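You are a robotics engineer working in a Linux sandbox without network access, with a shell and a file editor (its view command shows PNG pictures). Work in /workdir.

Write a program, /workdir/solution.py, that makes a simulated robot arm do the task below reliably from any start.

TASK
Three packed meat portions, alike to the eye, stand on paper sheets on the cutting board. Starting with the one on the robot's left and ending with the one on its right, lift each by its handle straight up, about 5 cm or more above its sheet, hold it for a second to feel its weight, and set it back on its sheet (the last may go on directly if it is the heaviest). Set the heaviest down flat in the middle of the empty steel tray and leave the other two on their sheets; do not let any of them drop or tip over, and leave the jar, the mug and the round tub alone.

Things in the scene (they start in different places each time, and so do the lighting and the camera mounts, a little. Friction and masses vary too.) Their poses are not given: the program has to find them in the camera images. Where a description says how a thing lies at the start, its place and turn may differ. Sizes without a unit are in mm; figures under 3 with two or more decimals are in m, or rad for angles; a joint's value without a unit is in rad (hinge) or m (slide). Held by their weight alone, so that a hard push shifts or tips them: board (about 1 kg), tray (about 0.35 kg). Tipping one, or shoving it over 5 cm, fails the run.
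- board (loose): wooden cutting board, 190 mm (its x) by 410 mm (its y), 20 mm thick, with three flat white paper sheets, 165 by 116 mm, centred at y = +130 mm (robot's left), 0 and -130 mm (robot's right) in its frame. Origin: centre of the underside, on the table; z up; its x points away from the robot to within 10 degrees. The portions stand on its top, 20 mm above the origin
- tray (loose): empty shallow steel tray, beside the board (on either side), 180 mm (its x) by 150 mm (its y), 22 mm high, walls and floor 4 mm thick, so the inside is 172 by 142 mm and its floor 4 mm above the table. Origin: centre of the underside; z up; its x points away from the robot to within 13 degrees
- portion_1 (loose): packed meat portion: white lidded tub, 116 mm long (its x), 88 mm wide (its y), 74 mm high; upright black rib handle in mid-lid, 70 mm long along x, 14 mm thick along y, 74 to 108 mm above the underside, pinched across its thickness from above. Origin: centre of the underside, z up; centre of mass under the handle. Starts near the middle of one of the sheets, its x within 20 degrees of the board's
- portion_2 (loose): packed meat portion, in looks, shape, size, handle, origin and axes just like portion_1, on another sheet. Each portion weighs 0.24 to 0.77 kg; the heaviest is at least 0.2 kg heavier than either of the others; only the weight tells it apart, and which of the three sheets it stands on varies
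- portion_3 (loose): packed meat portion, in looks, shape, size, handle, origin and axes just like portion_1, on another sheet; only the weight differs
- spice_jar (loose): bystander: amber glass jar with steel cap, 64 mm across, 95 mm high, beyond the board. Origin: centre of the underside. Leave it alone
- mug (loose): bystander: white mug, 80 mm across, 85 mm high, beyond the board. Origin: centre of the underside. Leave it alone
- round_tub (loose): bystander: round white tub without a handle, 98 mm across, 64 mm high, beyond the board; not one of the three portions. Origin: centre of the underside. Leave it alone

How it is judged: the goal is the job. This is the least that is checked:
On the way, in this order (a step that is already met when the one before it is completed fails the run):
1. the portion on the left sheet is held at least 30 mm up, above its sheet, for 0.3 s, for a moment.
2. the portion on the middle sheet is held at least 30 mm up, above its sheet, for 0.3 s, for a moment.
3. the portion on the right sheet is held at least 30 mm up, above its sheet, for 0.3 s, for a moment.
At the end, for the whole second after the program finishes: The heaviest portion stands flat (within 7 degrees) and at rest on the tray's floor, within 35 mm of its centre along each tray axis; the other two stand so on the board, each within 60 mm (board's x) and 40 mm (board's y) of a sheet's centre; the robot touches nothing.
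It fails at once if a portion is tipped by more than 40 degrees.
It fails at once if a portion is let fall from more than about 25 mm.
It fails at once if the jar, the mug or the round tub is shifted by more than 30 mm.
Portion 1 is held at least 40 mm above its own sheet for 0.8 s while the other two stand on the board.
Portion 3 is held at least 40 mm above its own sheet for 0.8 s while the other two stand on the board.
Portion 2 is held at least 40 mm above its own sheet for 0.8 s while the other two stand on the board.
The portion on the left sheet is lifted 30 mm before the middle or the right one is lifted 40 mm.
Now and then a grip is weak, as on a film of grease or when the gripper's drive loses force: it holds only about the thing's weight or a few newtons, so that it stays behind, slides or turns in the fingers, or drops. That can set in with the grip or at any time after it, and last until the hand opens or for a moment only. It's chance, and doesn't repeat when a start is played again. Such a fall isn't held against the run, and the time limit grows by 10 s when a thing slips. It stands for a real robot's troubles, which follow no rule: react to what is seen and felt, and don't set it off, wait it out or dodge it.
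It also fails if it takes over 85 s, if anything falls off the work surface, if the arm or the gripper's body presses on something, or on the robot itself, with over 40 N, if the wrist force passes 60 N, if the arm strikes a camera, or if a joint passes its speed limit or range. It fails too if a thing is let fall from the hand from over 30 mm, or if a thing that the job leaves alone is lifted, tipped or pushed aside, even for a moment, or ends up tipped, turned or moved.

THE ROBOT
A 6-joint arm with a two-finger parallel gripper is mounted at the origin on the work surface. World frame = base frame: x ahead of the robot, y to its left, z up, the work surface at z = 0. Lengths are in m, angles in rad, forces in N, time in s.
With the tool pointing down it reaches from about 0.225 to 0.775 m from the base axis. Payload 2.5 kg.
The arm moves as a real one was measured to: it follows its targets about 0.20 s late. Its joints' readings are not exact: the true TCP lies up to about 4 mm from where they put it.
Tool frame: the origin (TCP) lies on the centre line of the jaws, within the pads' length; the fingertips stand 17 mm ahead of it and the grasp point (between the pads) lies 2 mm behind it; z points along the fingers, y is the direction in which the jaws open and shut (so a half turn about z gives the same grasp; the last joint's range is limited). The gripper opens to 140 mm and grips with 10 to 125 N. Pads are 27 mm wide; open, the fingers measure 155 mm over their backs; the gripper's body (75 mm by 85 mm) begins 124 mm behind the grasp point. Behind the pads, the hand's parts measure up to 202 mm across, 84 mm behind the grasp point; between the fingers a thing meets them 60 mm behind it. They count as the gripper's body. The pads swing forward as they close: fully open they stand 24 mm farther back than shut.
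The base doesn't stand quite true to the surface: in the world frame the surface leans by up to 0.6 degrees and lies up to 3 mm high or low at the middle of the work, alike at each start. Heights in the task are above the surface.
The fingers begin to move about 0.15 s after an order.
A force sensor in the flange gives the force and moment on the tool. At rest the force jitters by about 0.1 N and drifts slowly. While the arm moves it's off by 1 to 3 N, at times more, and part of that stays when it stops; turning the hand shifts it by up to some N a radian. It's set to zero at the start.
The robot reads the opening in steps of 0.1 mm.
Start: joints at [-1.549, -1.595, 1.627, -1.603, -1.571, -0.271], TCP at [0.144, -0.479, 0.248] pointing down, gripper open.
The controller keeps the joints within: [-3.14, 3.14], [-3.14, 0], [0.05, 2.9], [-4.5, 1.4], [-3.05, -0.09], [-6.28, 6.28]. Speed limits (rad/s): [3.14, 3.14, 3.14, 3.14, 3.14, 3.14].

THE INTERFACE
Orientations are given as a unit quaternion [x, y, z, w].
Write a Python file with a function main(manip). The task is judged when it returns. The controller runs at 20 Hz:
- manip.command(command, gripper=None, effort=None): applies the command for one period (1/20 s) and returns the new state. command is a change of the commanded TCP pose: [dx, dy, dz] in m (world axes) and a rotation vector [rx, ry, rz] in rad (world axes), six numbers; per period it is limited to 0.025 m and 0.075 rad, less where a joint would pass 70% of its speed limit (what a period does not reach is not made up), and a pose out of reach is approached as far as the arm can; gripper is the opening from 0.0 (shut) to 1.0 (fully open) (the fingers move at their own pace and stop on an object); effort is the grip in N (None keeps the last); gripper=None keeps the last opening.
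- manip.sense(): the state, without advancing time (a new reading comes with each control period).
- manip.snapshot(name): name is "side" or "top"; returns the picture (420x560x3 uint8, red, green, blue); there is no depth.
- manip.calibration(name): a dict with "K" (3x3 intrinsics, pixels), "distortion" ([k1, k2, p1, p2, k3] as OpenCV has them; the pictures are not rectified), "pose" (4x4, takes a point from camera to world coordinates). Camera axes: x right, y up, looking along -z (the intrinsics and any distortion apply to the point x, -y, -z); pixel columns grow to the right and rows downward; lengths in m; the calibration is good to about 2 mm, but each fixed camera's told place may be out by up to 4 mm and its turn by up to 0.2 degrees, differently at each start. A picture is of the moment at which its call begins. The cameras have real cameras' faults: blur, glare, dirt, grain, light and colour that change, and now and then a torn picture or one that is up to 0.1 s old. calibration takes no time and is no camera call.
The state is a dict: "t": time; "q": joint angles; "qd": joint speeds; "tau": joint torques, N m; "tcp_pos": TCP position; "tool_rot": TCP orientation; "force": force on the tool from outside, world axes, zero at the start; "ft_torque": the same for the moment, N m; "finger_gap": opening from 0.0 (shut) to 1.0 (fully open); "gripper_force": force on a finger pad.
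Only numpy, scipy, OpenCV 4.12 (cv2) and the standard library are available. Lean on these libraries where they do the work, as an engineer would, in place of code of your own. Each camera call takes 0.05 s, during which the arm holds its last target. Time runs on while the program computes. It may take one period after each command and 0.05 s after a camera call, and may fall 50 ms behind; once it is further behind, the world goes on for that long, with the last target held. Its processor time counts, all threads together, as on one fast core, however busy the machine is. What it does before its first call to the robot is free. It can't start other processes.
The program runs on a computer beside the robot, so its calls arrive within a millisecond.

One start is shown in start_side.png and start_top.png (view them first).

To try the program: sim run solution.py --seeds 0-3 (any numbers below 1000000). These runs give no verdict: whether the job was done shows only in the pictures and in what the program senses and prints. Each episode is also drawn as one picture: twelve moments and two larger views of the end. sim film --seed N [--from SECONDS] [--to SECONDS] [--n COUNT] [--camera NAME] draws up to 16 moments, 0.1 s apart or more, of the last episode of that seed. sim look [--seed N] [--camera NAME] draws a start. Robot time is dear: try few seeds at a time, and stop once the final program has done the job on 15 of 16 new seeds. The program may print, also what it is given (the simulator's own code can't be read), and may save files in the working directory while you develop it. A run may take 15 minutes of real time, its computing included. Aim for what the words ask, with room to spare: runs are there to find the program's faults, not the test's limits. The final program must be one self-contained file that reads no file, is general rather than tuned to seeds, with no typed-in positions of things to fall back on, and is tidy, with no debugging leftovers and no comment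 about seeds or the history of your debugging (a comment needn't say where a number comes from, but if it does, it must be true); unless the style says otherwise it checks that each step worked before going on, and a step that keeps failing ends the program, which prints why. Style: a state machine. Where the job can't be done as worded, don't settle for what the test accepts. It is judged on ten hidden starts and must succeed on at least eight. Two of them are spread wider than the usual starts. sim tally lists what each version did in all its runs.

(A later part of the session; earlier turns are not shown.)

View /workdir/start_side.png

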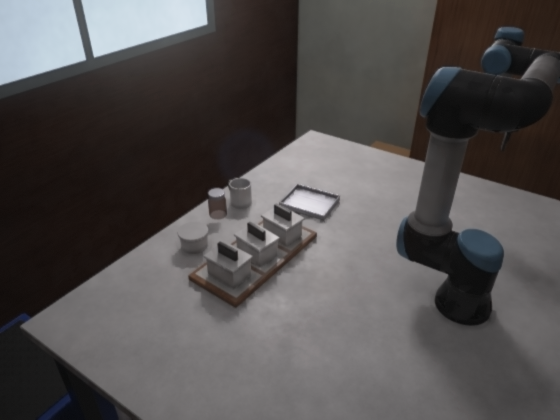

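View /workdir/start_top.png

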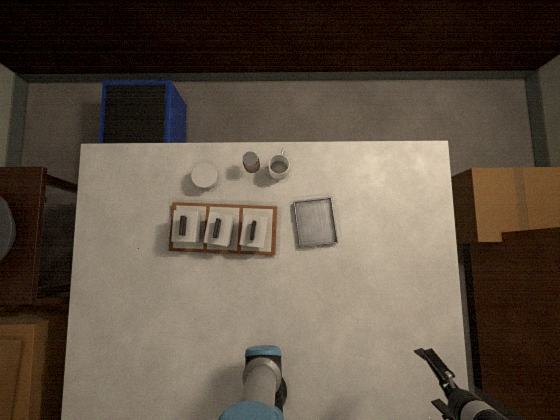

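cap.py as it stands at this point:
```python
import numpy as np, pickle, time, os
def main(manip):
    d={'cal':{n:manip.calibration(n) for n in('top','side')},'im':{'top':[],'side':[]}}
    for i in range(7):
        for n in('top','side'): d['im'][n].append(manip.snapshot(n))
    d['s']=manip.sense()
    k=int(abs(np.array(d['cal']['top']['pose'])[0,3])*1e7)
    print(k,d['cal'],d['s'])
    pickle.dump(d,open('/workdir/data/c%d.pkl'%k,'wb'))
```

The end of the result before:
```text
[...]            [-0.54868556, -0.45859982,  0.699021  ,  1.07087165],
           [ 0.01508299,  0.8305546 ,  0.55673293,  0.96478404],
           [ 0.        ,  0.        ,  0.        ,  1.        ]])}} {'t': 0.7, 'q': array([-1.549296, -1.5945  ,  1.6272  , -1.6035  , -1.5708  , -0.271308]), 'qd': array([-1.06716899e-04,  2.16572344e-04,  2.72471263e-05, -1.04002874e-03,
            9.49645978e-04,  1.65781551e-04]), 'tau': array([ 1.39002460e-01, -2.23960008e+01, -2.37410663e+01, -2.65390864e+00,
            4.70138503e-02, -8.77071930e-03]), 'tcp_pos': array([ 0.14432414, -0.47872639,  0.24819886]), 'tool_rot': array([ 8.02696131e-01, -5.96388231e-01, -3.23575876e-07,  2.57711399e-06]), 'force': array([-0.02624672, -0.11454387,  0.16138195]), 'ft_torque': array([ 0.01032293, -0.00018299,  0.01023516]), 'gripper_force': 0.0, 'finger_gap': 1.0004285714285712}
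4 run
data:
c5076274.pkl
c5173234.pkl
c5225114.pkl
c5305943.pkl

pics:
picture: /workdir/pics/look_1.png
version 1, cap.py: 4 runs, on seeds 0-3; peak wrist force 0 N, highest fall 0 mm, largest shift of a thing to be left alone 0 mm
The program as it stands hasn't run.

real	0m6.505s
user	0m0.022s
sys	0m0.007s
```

```bash
cd /workdir; sed -i "s/print(k,d\['cal'\],d\['s'\])/print(k)/" cap.py; sim run cap.py --seeds 4-23 | grep -A1 printed | grep -v -e printed -e -- | xargs; cat > view.py <<'E'
import pickle,glob,cv2,numpy as np
fs=sorted(glob.glob('data/c*.pkl'))
for n,(x0,x1,y0,y1) in dict(top=(110,430,110,310),side=(110,430,140,340)).items():
    ims=[np.median(pickle.load(open(f,'rb'))['im'][n],0).astype('uint8')[y0:y1,x0:x1,::-1] for f in fs[:24]]
    cv2.imwrite('pics/all_%s.png'%n,cv2.resize(np.vstack([np.hstack(ims[i:i+4]) for i in range(0,24,4)]),None,fx=1.4,fy=1.4,interpolation=cv2.INTER_CUBIC))
E
python3 view.py; ls data | wc -l
```

View /workdir/pics/all_top.png

View /workdir/pics/all_side.png

```text
5083012 5164855 5445422 5048186 5385474 5157128 5433079 5147048 5271846 5409373 5380133 5129348 5189722 5456834 5267167 5391598 5389366 5384067 5122722 5297053
24
```

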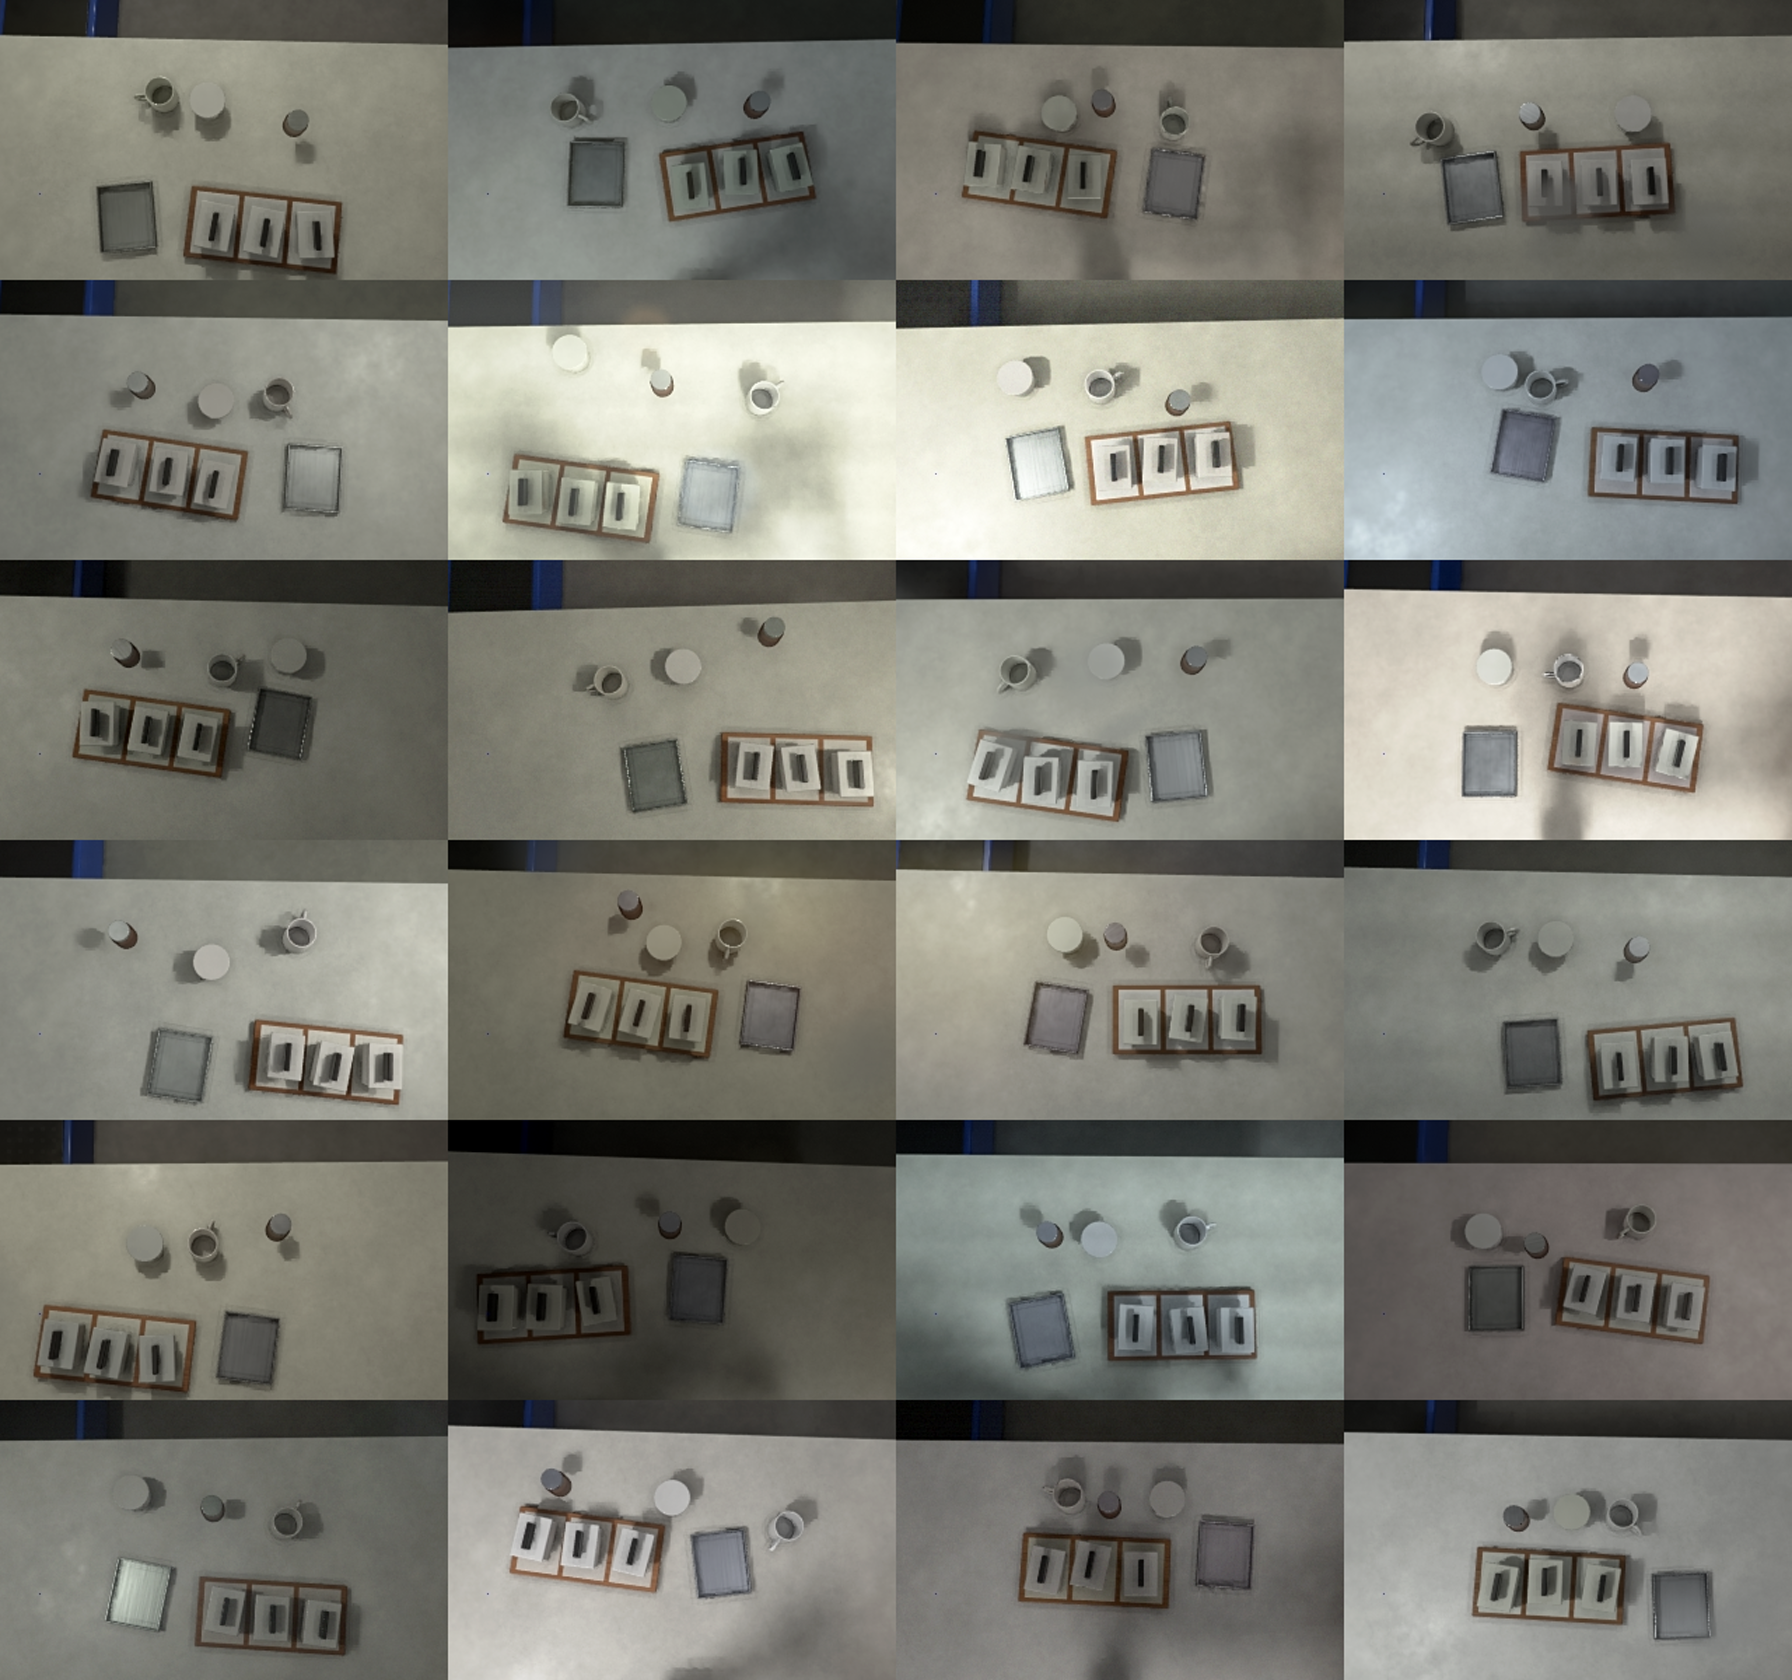

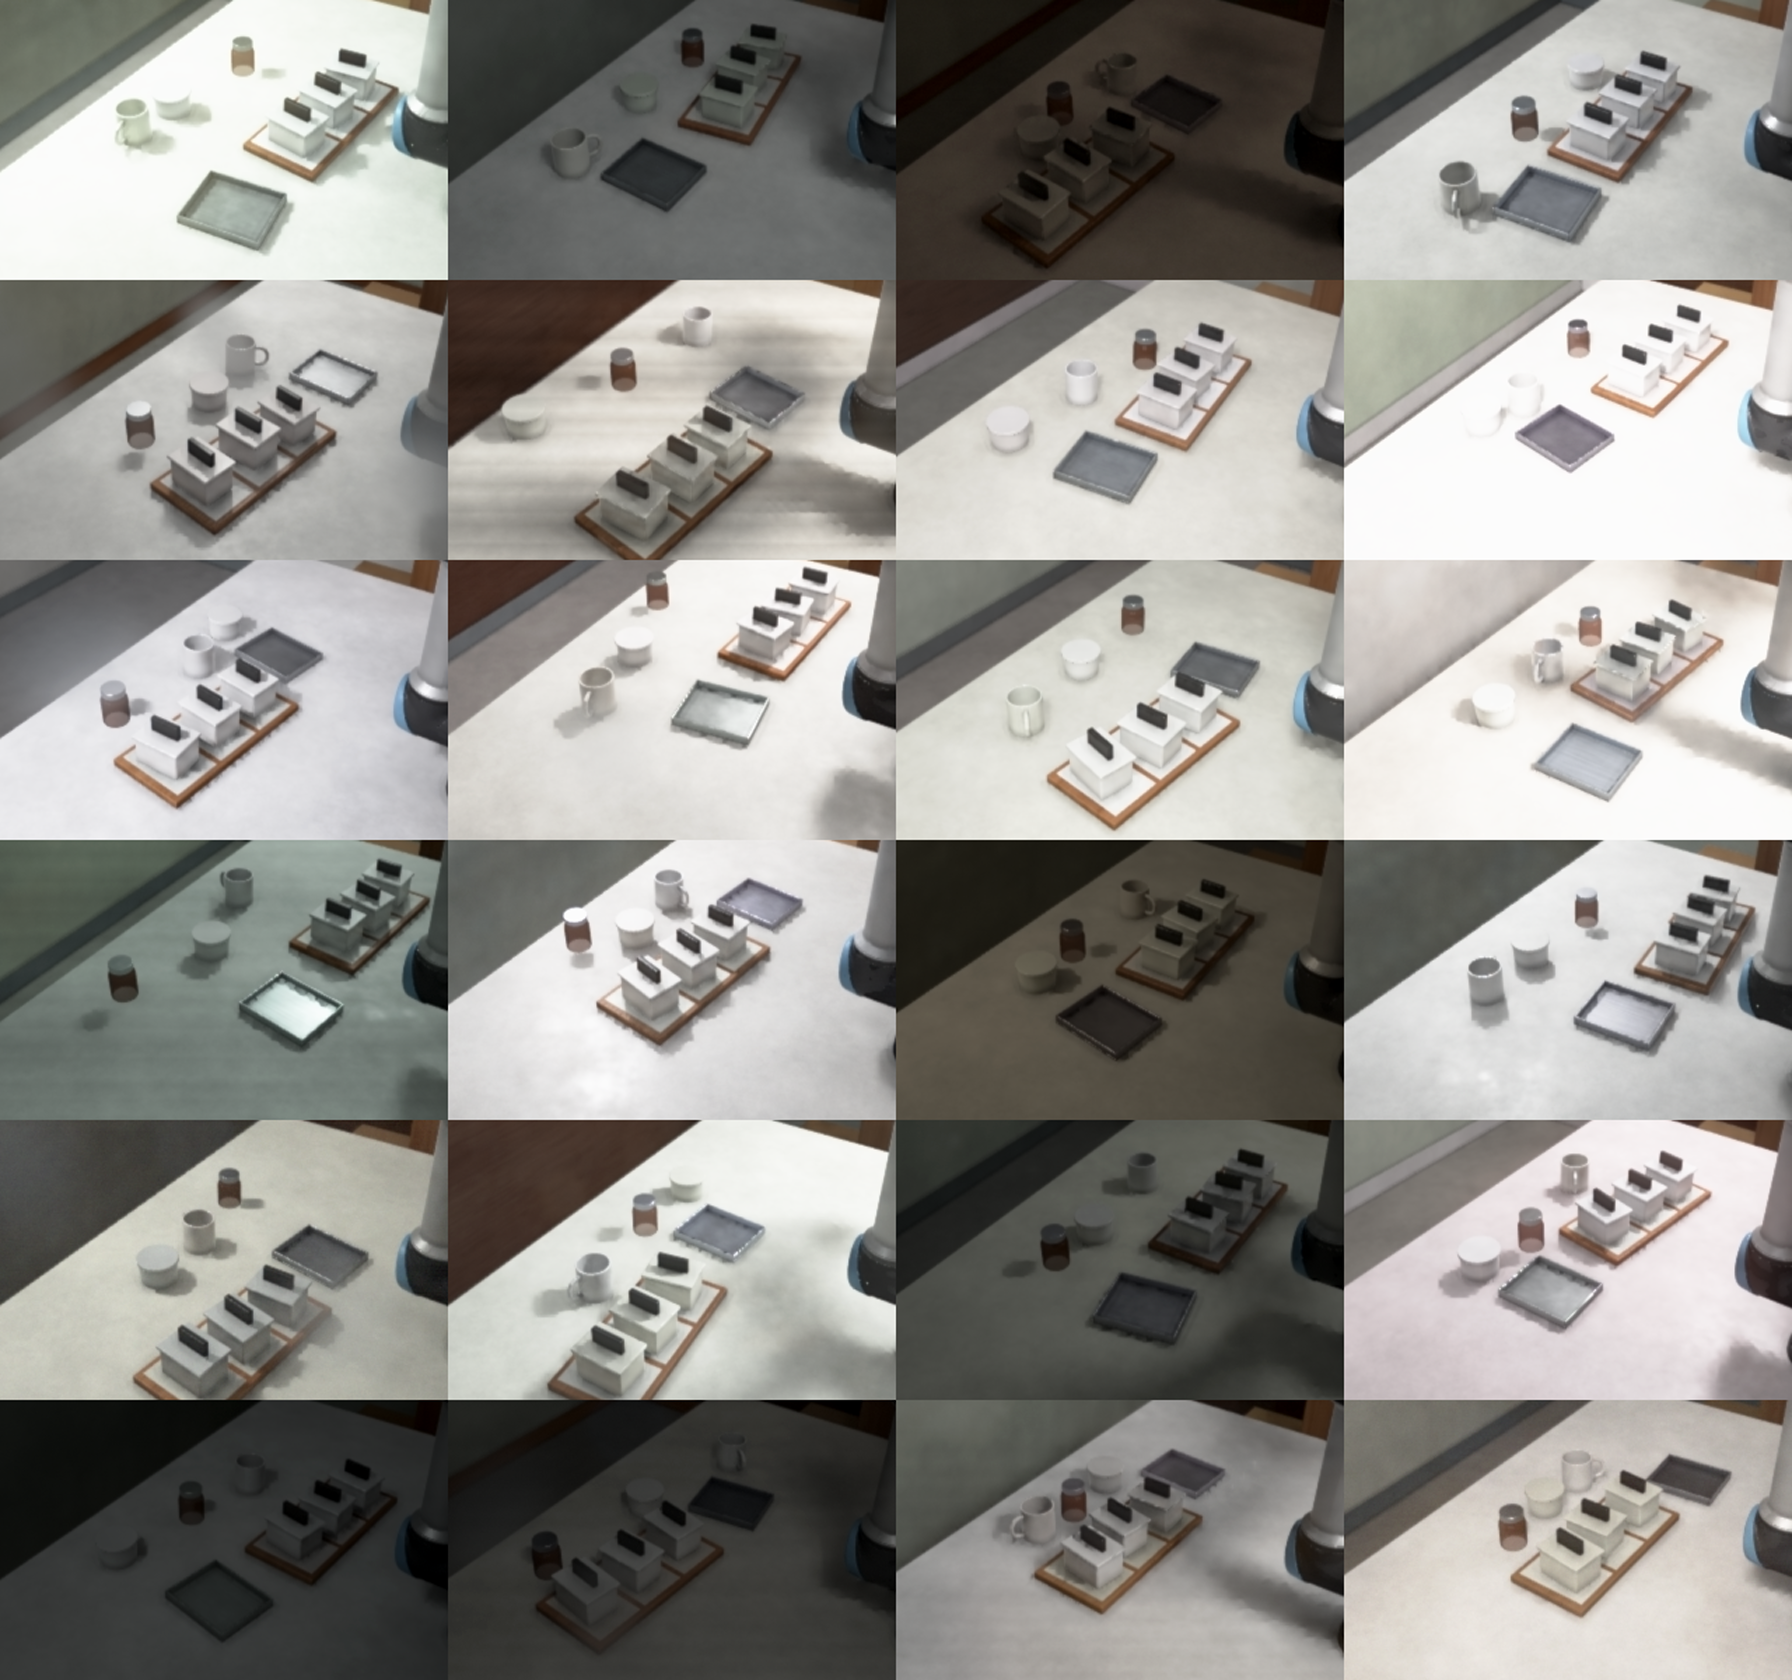

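```bash
cd /workdir; cat > vis.py <<'E'
"""Weigh three meat portions from left to right and put the heaviest in the tray."""
from dataclasses import dataclass
from itertools import product

import cv2
import numpy as np
from scipy.ndimage import map_coordinates
from scipy.optimize import least_squares, minimize
from scipy.spatial.transform import Rotation
from scipy.special import expit

# The things (m).
BOARD_SIZE, BOARD_TOP = (0.190, 0.410), 0.020
SHEET_SIZE, SHEET_YS = (0.165, 0.116), (0.130, 0.0, -0.130)
TRAY_SIZE, TRAY_RIM, TRAY_FLOOR = (0.180, 0.150), 0.022, 0.004
HANDLE_SIZE = np.array([0.070, 0.014, 0.034])
HANDLE_MID = 0.091      # the handle's centre above the portion's underside

# The plan view into which pictures are warped: rows along x, columns along y.
PLAN_CORNER, PLAN_SHAPE, PLAN_CELL = np.array([0.15, -0.66]), (260, 440), 0.003


class Failure(Exception):
    """The job cannot go on; the message says why."""


@dataclass
class Pose:
    pos: np.ndarray
    yaw: float
    pitch: float = 0.0

    @property
    def rot(self):
        return Rotation.from_euler("ZY", [self.yaw, self.pitch])

    def to_world(self, point):
        return self.pos + self.rot.apply(point)

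    def to_local(self, point):
        return self.rot.inv().apply(point - self.pos)


# ---------------------------------------------------------------- vision

class Camera:
    """A fixed camera and its latest picture."""

    def __init__(self, manip, name):
        calibration = manip.calibration(name)
        self.manip, self.name = manip, name
        self.K = np.array(calibration["K"])
        self.distortion = np.array(calibration["distortion"])
        self.P = self.K @ np.diag([1, -1, -1]) @ np.linalg.inv(calibration["pose"])[:3]
        self.picture = None

    def expose(self, frames=5):
        """Take the median of a few frames, against grain and torn pictures."""
        stack = np.sort([self.manip.snapshot(self.name) for _ in range(frames)], axis=0)
        self.picture = cv2.undistort(stack[frames // 2].astype(np.float32), self.K, self.distortion)

    def project(self, points):
        rays = points @ self.P[:, :3].T + self.P[:, 3]
        return rays[..., :2] / rays[..., 2:]

    def shift(self, pixels):
        """Correct the calibration by a small shift in the picture."""
        self.P[:2] += np.outer(pixels, self.P[2])

    def plan(self, height):
        """The log of the picture, warped onto the level plane at this height."""
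        plane = [[0, PLAN_CELL, PLAN_CORNER[0]], [PLAN_CELL, 0, PLAN_CORNER[1]],
                 [0, 0, height], [0, 0, 1]]
        return cv2.warpPerspective(np.log(self.picture + 4), self.P @ plane, PLAN_SHAPE[::-1],
                                   flags=cv2.INTER_LINEAR | cv2.WARP_INVERSE_MAP,
                                   borderMode=cv2.BORDER_REPLICATE)


def rectangle_distance(x, y, size):
    """Signed distance to the sides of a centred rectangle, negative inside."""
    return np.maximum(abs(x) - size[0] / 2, abs(y) - size[1] / 2)


def match_plans(plans, pattern, half_size, allowed=None):
    """The pose at which pattern(x, y) best correlates with the plans, and that correlation."""
    rows, cols = np.ceil(np.array(half_size) / PLAN_CELL).astype(int)
    x, y = np.mgrid[-rows:rows + 1, -cols:cols + 1] * PLAN_CELL
    cells = np.dstack(np.mgrid[rows:PLAN_SHAPE[0] - rows, cols:PLAN_SHAPE[1] - cols]).reshape(-1, 2)
    places = np.c_[PLAN_CORNER + cells * PLAN_CELL, np.zeros(len(cells))]
    mask = allowed(places) if allowed else 1.0
    best, best_score = None, -np.inf
    for yaw in np.radians(np.arange(-21, 21.1, 1.5)):
        c, s = np.cos(yaw), np.sin(yaw)
        template = pattern(c * x + s * y, c * y - s * x).astype(np.float32)
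        scores = mask * np.mean([cv2.matchTemplate(plan, template, cv2.TM_CCOEFF_NORMED).ravel()
                                 for plan in plans], axis=0)
        if scores.max() > best_score:
            best, best_score = Pose(places[scores.argmax()], yaw), scores.max()
    return best, best_score


def find_board(top):
    """Find the board by the brown wood that shows around its three sheets."""
    def wood(x, y):
        sheets = np.min([rectangle_distance(x, y - at, SHEET_SIZE) for at in SHEET_YS], axis=0)
        return expit(-rectangle_distance(x, y, BOARD_SIZE) / 0.002) * expit(sheets / 0.002)

    plan = top.plan(BOARD_TOP)
    brown = plan[..., 0] - plan[..., 1:].mean(axis=2)
    board, score = match_plans([brown], wood, (0.15, 0.24))
    if score < 0.45:
        raise Failure(f"the board is not to be seen (match {score:.2f})")
    board.score = score #DBG
    return board


def find_tray(cameras, board):
    """Find the tray, beside the board, by the dark line of its walls."""
    def walls(x, y):
        return np.exp(-0.5 * ((rectangle_distance(x, y, TRAY_SIZE) + 0.003) / 0.005) ** 2)

    def beside_board(places):
        x, y, _ = abs(board.to_local(places)).T
        return (x < 0.2) & (y > 0.26) & (y < 0.52)

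    disc = cv2.getStructuringElement(cv2.MORPH_ELLIPSE, (5, 5))
    plans = []
    for camera in cameras:
        grey = camera.plan(TRAY_RIM / 2).mean(axis=2)
        plans.append(np.tanh((cv2.dilate(grey, disc) - grey) / 0.3))
    tray, score = match_plans(plans, walls, (0.115, 0.105), beside_board)
    if score < 0.35:
        raise Failure(f"the tray is not to be seen (match {score:.2f})")
    tray.score = score #DBG
    return tray


HANDLE_CORNERS = np.array(list(product((-0.5, 0.5), repeat=3))) * HANDLE_SIZE
PATCH = 22              # half width of the pixel patch that holds a handle
PATCH_PIXELS = np.dstack(np.meshgrid(*[np.arange(-PATCH, PATCH + 1.0)] * 2)).reshape(-1, 2)


def handle_template(camera, handle, offset=(0.0, 0.0)):
    """The handle's dark outline on light ground, and the weight of each pixel near it."""
    corners = camera.project(handle.to_world(HANDLE_CORNERS)) - camera.project(handle.pos) + offset
    hull = cv2.convexHull(corners.astype(np.float32))[:, 0]
    normals = (np.roll(hull, -1, axis=0) - hull)[:, ::-1] * [1, -1]
    normals /= np.linalg.norm(normals, axis=1, keepdims=True)
    distance = (normals @ PATCH_PIXELS.T - (normals * hull).sum(axis=1, keepdims=True)).max(axis=0)
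    distance = distance.reshape(2 * PATCH + 1, -1).astype(np.float32)
    weight = expit((2.5 - distance) / 0.5)
    weight /= weight.sum()
    shape = expit(distance / 0.45)
    shape -= (weight * shape).sum()
    return shape / np.sqrt((weight * shape ** 2).sum()), weight


def red_patch(camera, centre, half):
    """A square of the red channel, in which the wood is light and the handles are dark."""
    patch = cv2.getRectSubPix(camera.picture, (2 * half + 1,) * 2, tuple(centre))
    return np.sqrt(patch[..., 0] + 1)


def correlation(cross, mean, square):
    """Normalised correlation from a patch's weighted moments."""
    return cross / np.sqrt(np.maximum(square - mean ** 2, 0) + (0.05 * mean) ** 2)


def search_handle(cameras, guess, reach, turn):
    """The best handle pose on a grid within reach (x, y, z) and turn of the guess."""
    steps = [np.arange(-r, r + 1e-6, 0.002) for r in reach]
    places = guess.pos + np.stack(np.meshgrid(*steps), axis=-1).reshape(-1, 3)
    views = []
    for camera in cameras:
        centre = np.round(camera.project(guess.pos))
        pixels = camera.project(places) - centre
        half = int(abs(pixels).max()) + PATCH
        views.append((camera, red_patch(camera, centre, half), (pixels + half).T[::-1]))
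    best, best_score = None, -np.inf
    for yaw in guess.yaw + np.arange(-turn, turn + 1e-6, 0.1):
        scores = 0
        for camera, patch, pixels in views:
            shape, weight = handle_template(camera, Pose(guess.pos, yaw))
            match = correlation(cv2.filter2D(patch, -1, shape * weight), cv2.filter2D(patch, -1, weight),
                                cv2.filter2D(patch ** 2, -1, weight))
            # The cameras may disagree by a pixel or two, so their peaks are widened.
            match = 0.3 * match + 0.7 * cv2.dilate(match, np.ones((3, 3)))
            scores = scores + map_coordinates(match, pixels, order=1)
        if scores.max() > best_score:
            best, best_score = Pose(places[scores.argmax()], yaw), scores.max()
    return best


def find_handle(cameras, guess, reach, turn=0.6):
    """Find a handle near the guess; with no reach in z it is taken to be level, at the guess's height.

    Returns its pose and, for each camera, the pixel at which its centre is seen.
    """
    rough = search_handle(cameras, guess, reach, turn)
    level = reach[2] == 0
    start = np.array([camera.project(rough.pos) for camera in cameras])
    centres = np.round(start)
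    patches = [red_patch(camera, centre, PATCH) for camera, centre in zip(cameras, centres)]

    def unpack(v):
        return Pose(rough.pos, rough.yaw + 0.1 * v[0], 0.0 if level else 0.1 * v[1]), v[2:].reshape(-1, 2)

    def matches(v):
        pose, offsets = unpack(v)
        for camera, patch, offset in zip(cameras, patches, offsets):
            shape, weight = handle_template(camera, pose, offset)
            yield correlation(*(np.sum(weight * patch * f, dtype=float) for f in (shape, 1, patch)))

    fit = minimize(lambda v: 0.001 * v[1] ** 2 - sum(matches(v)), np.r_[0, 0, (start - centres).ravel()],
                   method="L-BFGS-B", bounds=[(-4, 4)] * (2 + start.size),
                   options={"eps": 0.005, "ftol": 1e-5, "maxfun": 300})
    scores = list(matches(fit.x))
    if np.mean(scores) < 0.6:
        raise Failure(f"no handle is to be seen near {guess.pos.round(3)} (match {np.mean(scores):.2f})")
    handle, offsets = unpack(fit.x)
    pixels = centres + offsets

    def residuals(pos):
        misses = [camera.project(pos) - pixel for camera, pixel in zip(cameras, pixels)]
        return np.r_[np.ravel(misses), (pos[2] - guess.pos[2]) * (1e4 if level else 10)]

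    handle.pos = least_squares(residuals, rough.pos).x
    handle.score = scores #DBG
    return handle, pixels
E
cat > tv.py <<'E'
import pickle,glob,time,sys
from vis import *
cv2.setNumThreads(1)
class M:
    def __init__(s,d): s.d=d; s.i=0
    def calibration(s,n): return s.d['cal'][n]
    def snapshot(s,n): s.i+=1; return s.d['im'][n][s.i%7]
np.set_printoptions(precision=2,suppress=True,linewidth=200)
tiles=[]
for f in sorted(glob.glob('data/c*.pkl')):
    m=M(pickle.load(open(f,'rb'))); t=time.process_time()
    cs=[Camera(m,n) for n in('top','side')]
    for c in cs:c.expose()
    t1=time.process_time()
    b=find_board(cs[0]); tr=find_tray(cs,b); t2=time.process_time()
    H=[find_handle(cs,Pose(b.to_world([0,y,.111]),b.yaw),(.04,.03,0)) for y in SHEET_YS]
    t3=time.process_time()
    res=np.array([[p[i]-c.project(h.pos) for i,c in enumerate(cs)] for h,p in H])
    for c,r in zip(cs,res.mean(0)): c.shift(r)
    print(f[5:13],'b',b.pos[:2],'%.2f'%b.score,'t',b.to_local(tr.pos)[:2],'%.2f'%tr.score,'h',np.min([h.score for h,_ in H],0),'off',res.mean(0).ravel(),'sd %.2f'%res.std(0).max(),'T',np.diff([t,t1,t2,t3]))
    F=[find_handle(cs,Pose(h.pos+[.02,.02,-.005],h.yaw),(.06,.06,.02))[0] for h,_ in H]
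    print('    loc',np.array([[*b.to_local(h.pos)[:2]*1e3-[0,y*1e3],np.degrees(h.yaw-b.yaw)] for (h,_),y in zip(H,SHEET_YS)]).round().ravel(),'free dz,dyaw,pitch',np.array([[(g.pos-h.pos)[2]*1e3,np.degrees(g.yaw-h.yaw),np.degrees(g.pitch)] for g,(h,_) in zip(F,H)]).round(1).ravel(),'%.2f'%(time.process_time()-t3))
    row=[]
    for c in cs:
        for o,half,pts in [(h,18,HANDLE_CORNERS) for h,_ in H]+[(tr,45,np.array(list(product((-.09,.09),(-.075,.075),(0,.022)))))]:
            ce=np.round(c.project(o.pos)); p=cv2.getRectSubPix(c.picture,(2*half+1,)*2,tuple(ce)); k=130/(2*half+1)
            p=cv2.resize(np.clip(p/p.max()*255,0,255).astype('uint8')[...,::-1],(130,130),interpolation=cv2.INTER_CUBIC)
            q=(c.project(o.to_world(pts))-ce+half+.5)*k-.5
            cv2.polylines(p,[(cv2.convexHull(q.astype('f4'))*16).astype('i4')],True,(0,255,0),1,cv2.LINE_AA,4); row.append(p)
    tiles.append(np.hstack(row))
n=len(tiles)//2
cv2.imwrite('pics/fit.png',np.hstack([np.vstack(tiles[:n]),np.vstack(tiles[n:2*n])]))
E
OMP_NUM_THREADS=1 OPENBLAS_NUM_THREADS=1 python3 tv.py
```

View /workdir/pics/fit.png

```text
c5048186 b [ 0.42 -0.12] 0.94 t [-0.01  0.37] 0.66 h [0.91 0.87] off [ 0.75  0.59 -0.85  0.7 ] sd 0.06 T [0.07 0.2  0.23]
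    loc [ 1.  0. -4. -0.  3. -4.  7.  6.  9.] free dz,dyaw,pitch [-0.3 -0.4  2.6 -0.  -0.5  2.2  0.2 -0.4  1.2] 0.53
c5076274 b [ 0.56 -0.2 ] 0.91 t [0.07 0.38] 0.68 h [0.87 0.92] off [ 0.01 -0.28  0.23  0.29] sd 0.18 T [0.05 0.21 0.28]
    loc [-9.  3. -4.  5. -3. -9. -2. -3.  4.] free dz,dyaw,pitch [ 1.1 -0.1  0.4  0.1 -0.5  1.3 -1.5 -0.4  1.1] 0.58
c5083012 b [0.57 0.21] 0.84 t [ 0.03 -0.37] 0.65 h [0.9 0.9] off [ 1.54 -0.3  -0.42  1.77] sd 0.17 T [0.05 0.18 0.27]
    loc [-0. 12.  2.  5. 14. -2.  8.  2.  7.] free dz,dyaw,pitch [-1.1 -0.   1.2  0.7 -0.1  0.9  0.4 -0.1  0.9] 0.44
c5122722 b [ 0.54 -0.08] 0.85 t [0.   0.34] 0.62 h [0.74 0.91] off [ 0.68 -0.32 -0.12  1.27] sd 0.14 T [0.04 0.18 0.26]
    loc [ 2.  2. -2. -4. -4. -1. -9. -1. -0.] free dz,dyaw,pitch [-0.1 -0.   0.4  0.6 -0.1  0.7 -0.3 -0.2  0.7] 0.45
c5129348 b [0.5  0.14] 0.91 t [ 0.04 -0.39] 0.75 h [0.88 0.86] off [ 0.93 -1.01  0.27  1.76] sd 0.08 T [0.05 0.19 0.23]
    loc [  5.   9.  -4.   3.  -3.  -1. -11.   5.  -5.] free dz,dyaw,pitch [-0.2  0.  -0.1  0.7 -0.1  2.   0.1 -0.2  1.4] 0.46
c5147048 b [0.45 0.25] 0.88 t [ 0.06 -0.35] 0.47 h [0.87 0.89] off [ 0.84  0.94 -0.96  0.2 ] sd 0.17 T [0.03 0.18 0.24]
    loc [ 8.  1.  8. -1. -1.  1.  4. 10.  3.] free dz,dyaw,pitch [-1.2 -0.1  0.6  0.5 -0.4  0.9  0.9 -0.8  2.3] 0.48
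c5157128 b [ 0.55 -0.14] 0.95 t [0.03 0.34] 0.52 h [0.85 0.94] off [ 1.45 -0.74 -0.31  2.81] sd 0.16 T [0.05 0.19 0.23]
    loc [ -3.   5.  -3.   5.  13. -10.   4.   2.  -5.] free dz,dyaw,pitch [ 0.1 -0.1  0.8 -0.1  0.1 -0.5 -0.2  0.6 -0.4] 0.45
c5164855 b [ 0.53 -0.29] 0.91 t [0.03 0.39] 0.67 h [0.88 0.9 ] off [ 0.5   0.11 -0.37  0.77] sd 0.06 T [0.06 0.18 0.23]
    loc [10.  4. -2. 11.  9.  0.  3.  6. -2.] free dz,dyaw,pitch [-0.3  0.  -0.1 -0.4 -0.9  1.6  0.5 -0.5  1.6] 0.44
c5173234 b [0.57 0.17] 0.87 t [ 0.08 -0.35] 0.60 h [0.8  0.87] off [ 1.24  0.21 -0.72  1.23] sd 0.23 T [0.05 0.19 0.23]
    loc [ 2.  2.  8.  4. -0. -1.  6. -1. -3.] free dz,dyaw,pitch [-1.2 -0.  -0.9 -0.5 -0.1  0.4  1.9 -0.2  0.4] 0.54
c5189722 b [ 0.48 -0.35] 0.87 t [-0.03  0.39] 0.64 h [0.79 0.86] off [ 0.09  0.74 -0.69 -0.49] sd 0.11 T [0.06 0.19 0.23]
    loc [ 9. -2. -8.  7. 12.  7. -3.  7. -1.] free dz,dyaw,pitch [ 0.1 -2.2  7.4 -0.4 -0.3  0.9  1.2 -1.9  2.3] 0.47
c5225114 b [0.46 0.17] 0.81 t [ 0.07 -0.34] 0.61 h [0.76 0.8 ] off [ 0.71 -1.47  0.67  1.81] sd 0.25 T [0.05 0.18 0.24]
    loc [  3.   5.  -9. -12.   3.   5.  -0.  -3.   5.] free dz,dyaw,pitch [-1.1 -0.3  2.6 -0.6 -0.2  2.3  2.1 -0.2  1.6] 0.44
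c5267167 b [ 0.51 -0.17] 0.96 t [-0.1   0.37] 0.68 h [0.93 0.86] off [ 0.91 -0.38 -0.14  1.72] sd 0.12 T [0.05 0.19 0.24]
    loc [-10.   2.   5.   6.  11.   7.   4.   6.  -6.] free dz,dyaw,pitch [-0.4 -0.4  2.3  0.6 -0.5  2.2  0.2 -0.7  1.6] 0.49
c5271846 b [ 0.44 -0.31] 0.82 t [-0.05  0.4 ] 0.73 h [0.81 0.86] off [ 0.78  0.34 -0.74  1.07] sd 0.30 T [0.06 0.24 0.2 ]
    loc [ 6. -1. -2. -5.  6. -8.  9.  4. -0.] free dz,dyaw,pitch [-0.7 -0.8  2.5 -1.3 -0.8  2.8  2.8 -2.1  3.7] 0.44
c5297053 b [0.55 0.06] 0.91 t [ 0.05 -0.36] 0.67 h [0.91 0.82] off [ 1.08 -0.64 -0.03  1.79] sd 0.30 T [0.05 0.18 0.23]
    loc [ -5.   3. -10.  -3.   1.  -8.   3.   6.  -0.] free dz,dyaw,pitch [-1.9 -0.1  3.3  0.2 -0.4  1.3  2.6 -0.2  1.6] 0.44
c5305943 b [ 0.54 -0.19] 0.94 t [0.   0.36] 0.68 h [0.85 0.92] off [ 0.17 -0.12  0.01  0.37] sd 0.09 T [0.06 0.19 0.21]
    loc [-6. -3. -1.  3.  2. -8.  4.  2. -4.] free dz,dyaw,pitch [-0.4 -0.1  0.5 -0.2 -0.2  0.5  0.8  0.   0.6] 0.42
c5380133 b [ 0.43 -0.29] 0.92 t [0.05 0.36] 0.67 h [0.85 0.87] off [ 0.08  0.44 -0.41 -0.2 ] sd 0.21 T [0.05 0.19 0.24]
    loc [ 3.  4. -1.  7. -2. -6.  6.  9.  1.] free dz,dyaw,pitch [-0.2 -0.3  1.4  1.5 -1.1  2.4 -1.5 -0.8  1.5] 0.44
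c5384067 b [0.44 0.26] 0.83 t [ 0.03 -0.36] 0.68 h [0.91 0.91] off [ 0.14 -1.77  1.11  1.33] sd 0.19 T [0.06 0.2  0.25]
    loc [ -5.  -8.  -1. -14.   3.  -4. -12.   5.   9.] free dz,dyaw,pitch [ 0.1 -0.1  1.5 -0.3 -0.2  0.5  0.2 -0.1  1.1] 0.43
c5385474 b [0.53 0.29] 0.83 t [ 0.02 -0.39] 0.57 h [0.9  0.89] off [ 0.11 -1.05  0.67  0.8 ] sd 0.10 T [0.04 0.19 0.22]
    loc [-4. -3. -5. -9.  6. -6. -0.  4.  9.] free dz,dyaw,pitch [-0.2  0.2  1.2  0.1 -0.1  1.2  0.5  0.2 -0.7] 0.43
c5389366 b [ 0.47 -0.21] 0.86 t [-0.01  0.39] 0.66 h [0.85 0.87] off [ 0.35  0.44 -0.54  0.2 ] sd 0.10 T [0.04 0.18 0.22]
    loc [-1.  7. -2. -8. -3.  9. -7.  2.  0.] free dz,dyaw,pitch [-0.1 -0.9  4.5  0.9 -1.   2.2 -0.1 -0.8  1.6] 0.46
c5391598 b [ 0.56 -0.21] 0.93 t [-0.04  0.38] 0.68 h [0.75 0.88] off [ 0.08  0.06 -0.09  0.06] sd 0.14 T [0.05 0.19 0.26]
    loc [  8.   8. -10.   2.   6.  -4.  -1.   7.  -6.] free dz,dyaw,pitch [-0.5  0.1 -0.1 -0.5 -0.9  1.9  1.2 -1.4  2. ] 0.48
c5409373 b [ 0.45 -0.14] 0.94 t [0.03 0.37] 0.69 h [0.81 0.93] off [ 0.34 -0.8   0.43  1.15] sd 0.07 T [0.06 0.18 0.24]
    loc [  5.  -5.  -7.  -5.   3.   1. -10.   4.  -5.] free dz,dyaw,pitch [-0.3 -0.6  3.3 -0.2 -0.3  2.9  0.2 -0.8  1.8] 0.47
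c5433079 b [0.61 0.2 ] 0.85 t [ 0.01 -0.38] 0.68 h [0.89 0.93] off [ 1.66 -0.49 -0.43  2.15] sd 0.15 T [0.06 0.21 0.28]
    loc [ 8.  9. -6.  4.  8. -1.  4. -3. -8.] free dz,dyaw,pitch [-0.6  0.1  1.5 -0.1  0.  -0.   0.7 -0.2  0.7] 0.46
c5445422 b [0.58 0.04] 0.94 t [ 0.06 -0.36] 0.54 h [0.93 0.89] off [ 0.56  0.33 -0.52  0.43] sd 0.15 T [0.05 0.18 0.25]
    loc [ -2.  -6.  -9.  13.   6. -10.  -4.   6.   1.] free dz,dyaw,pitch [-0.3  0.2  1.6  0.1 -0.   1.1  0.6 -0.4  0.1] 0.53
c5456834 b [0.53 0.05] 0.94 t [-0.03 -0.37] 0.56 h [0.8  0.91] off [-0.08  0.5  -0.34 -0.49] sd 0.13 T [0.07 0.24 0.27]
    loc [ -9.  -8.  -8.  12.   2.   1.   6. -11.  -6.] free dz,dyaw,pitch [-0.8 -0.4  1.5  0.4 -0.1  0.8  1.  -0.7  2.5] 0.63
```

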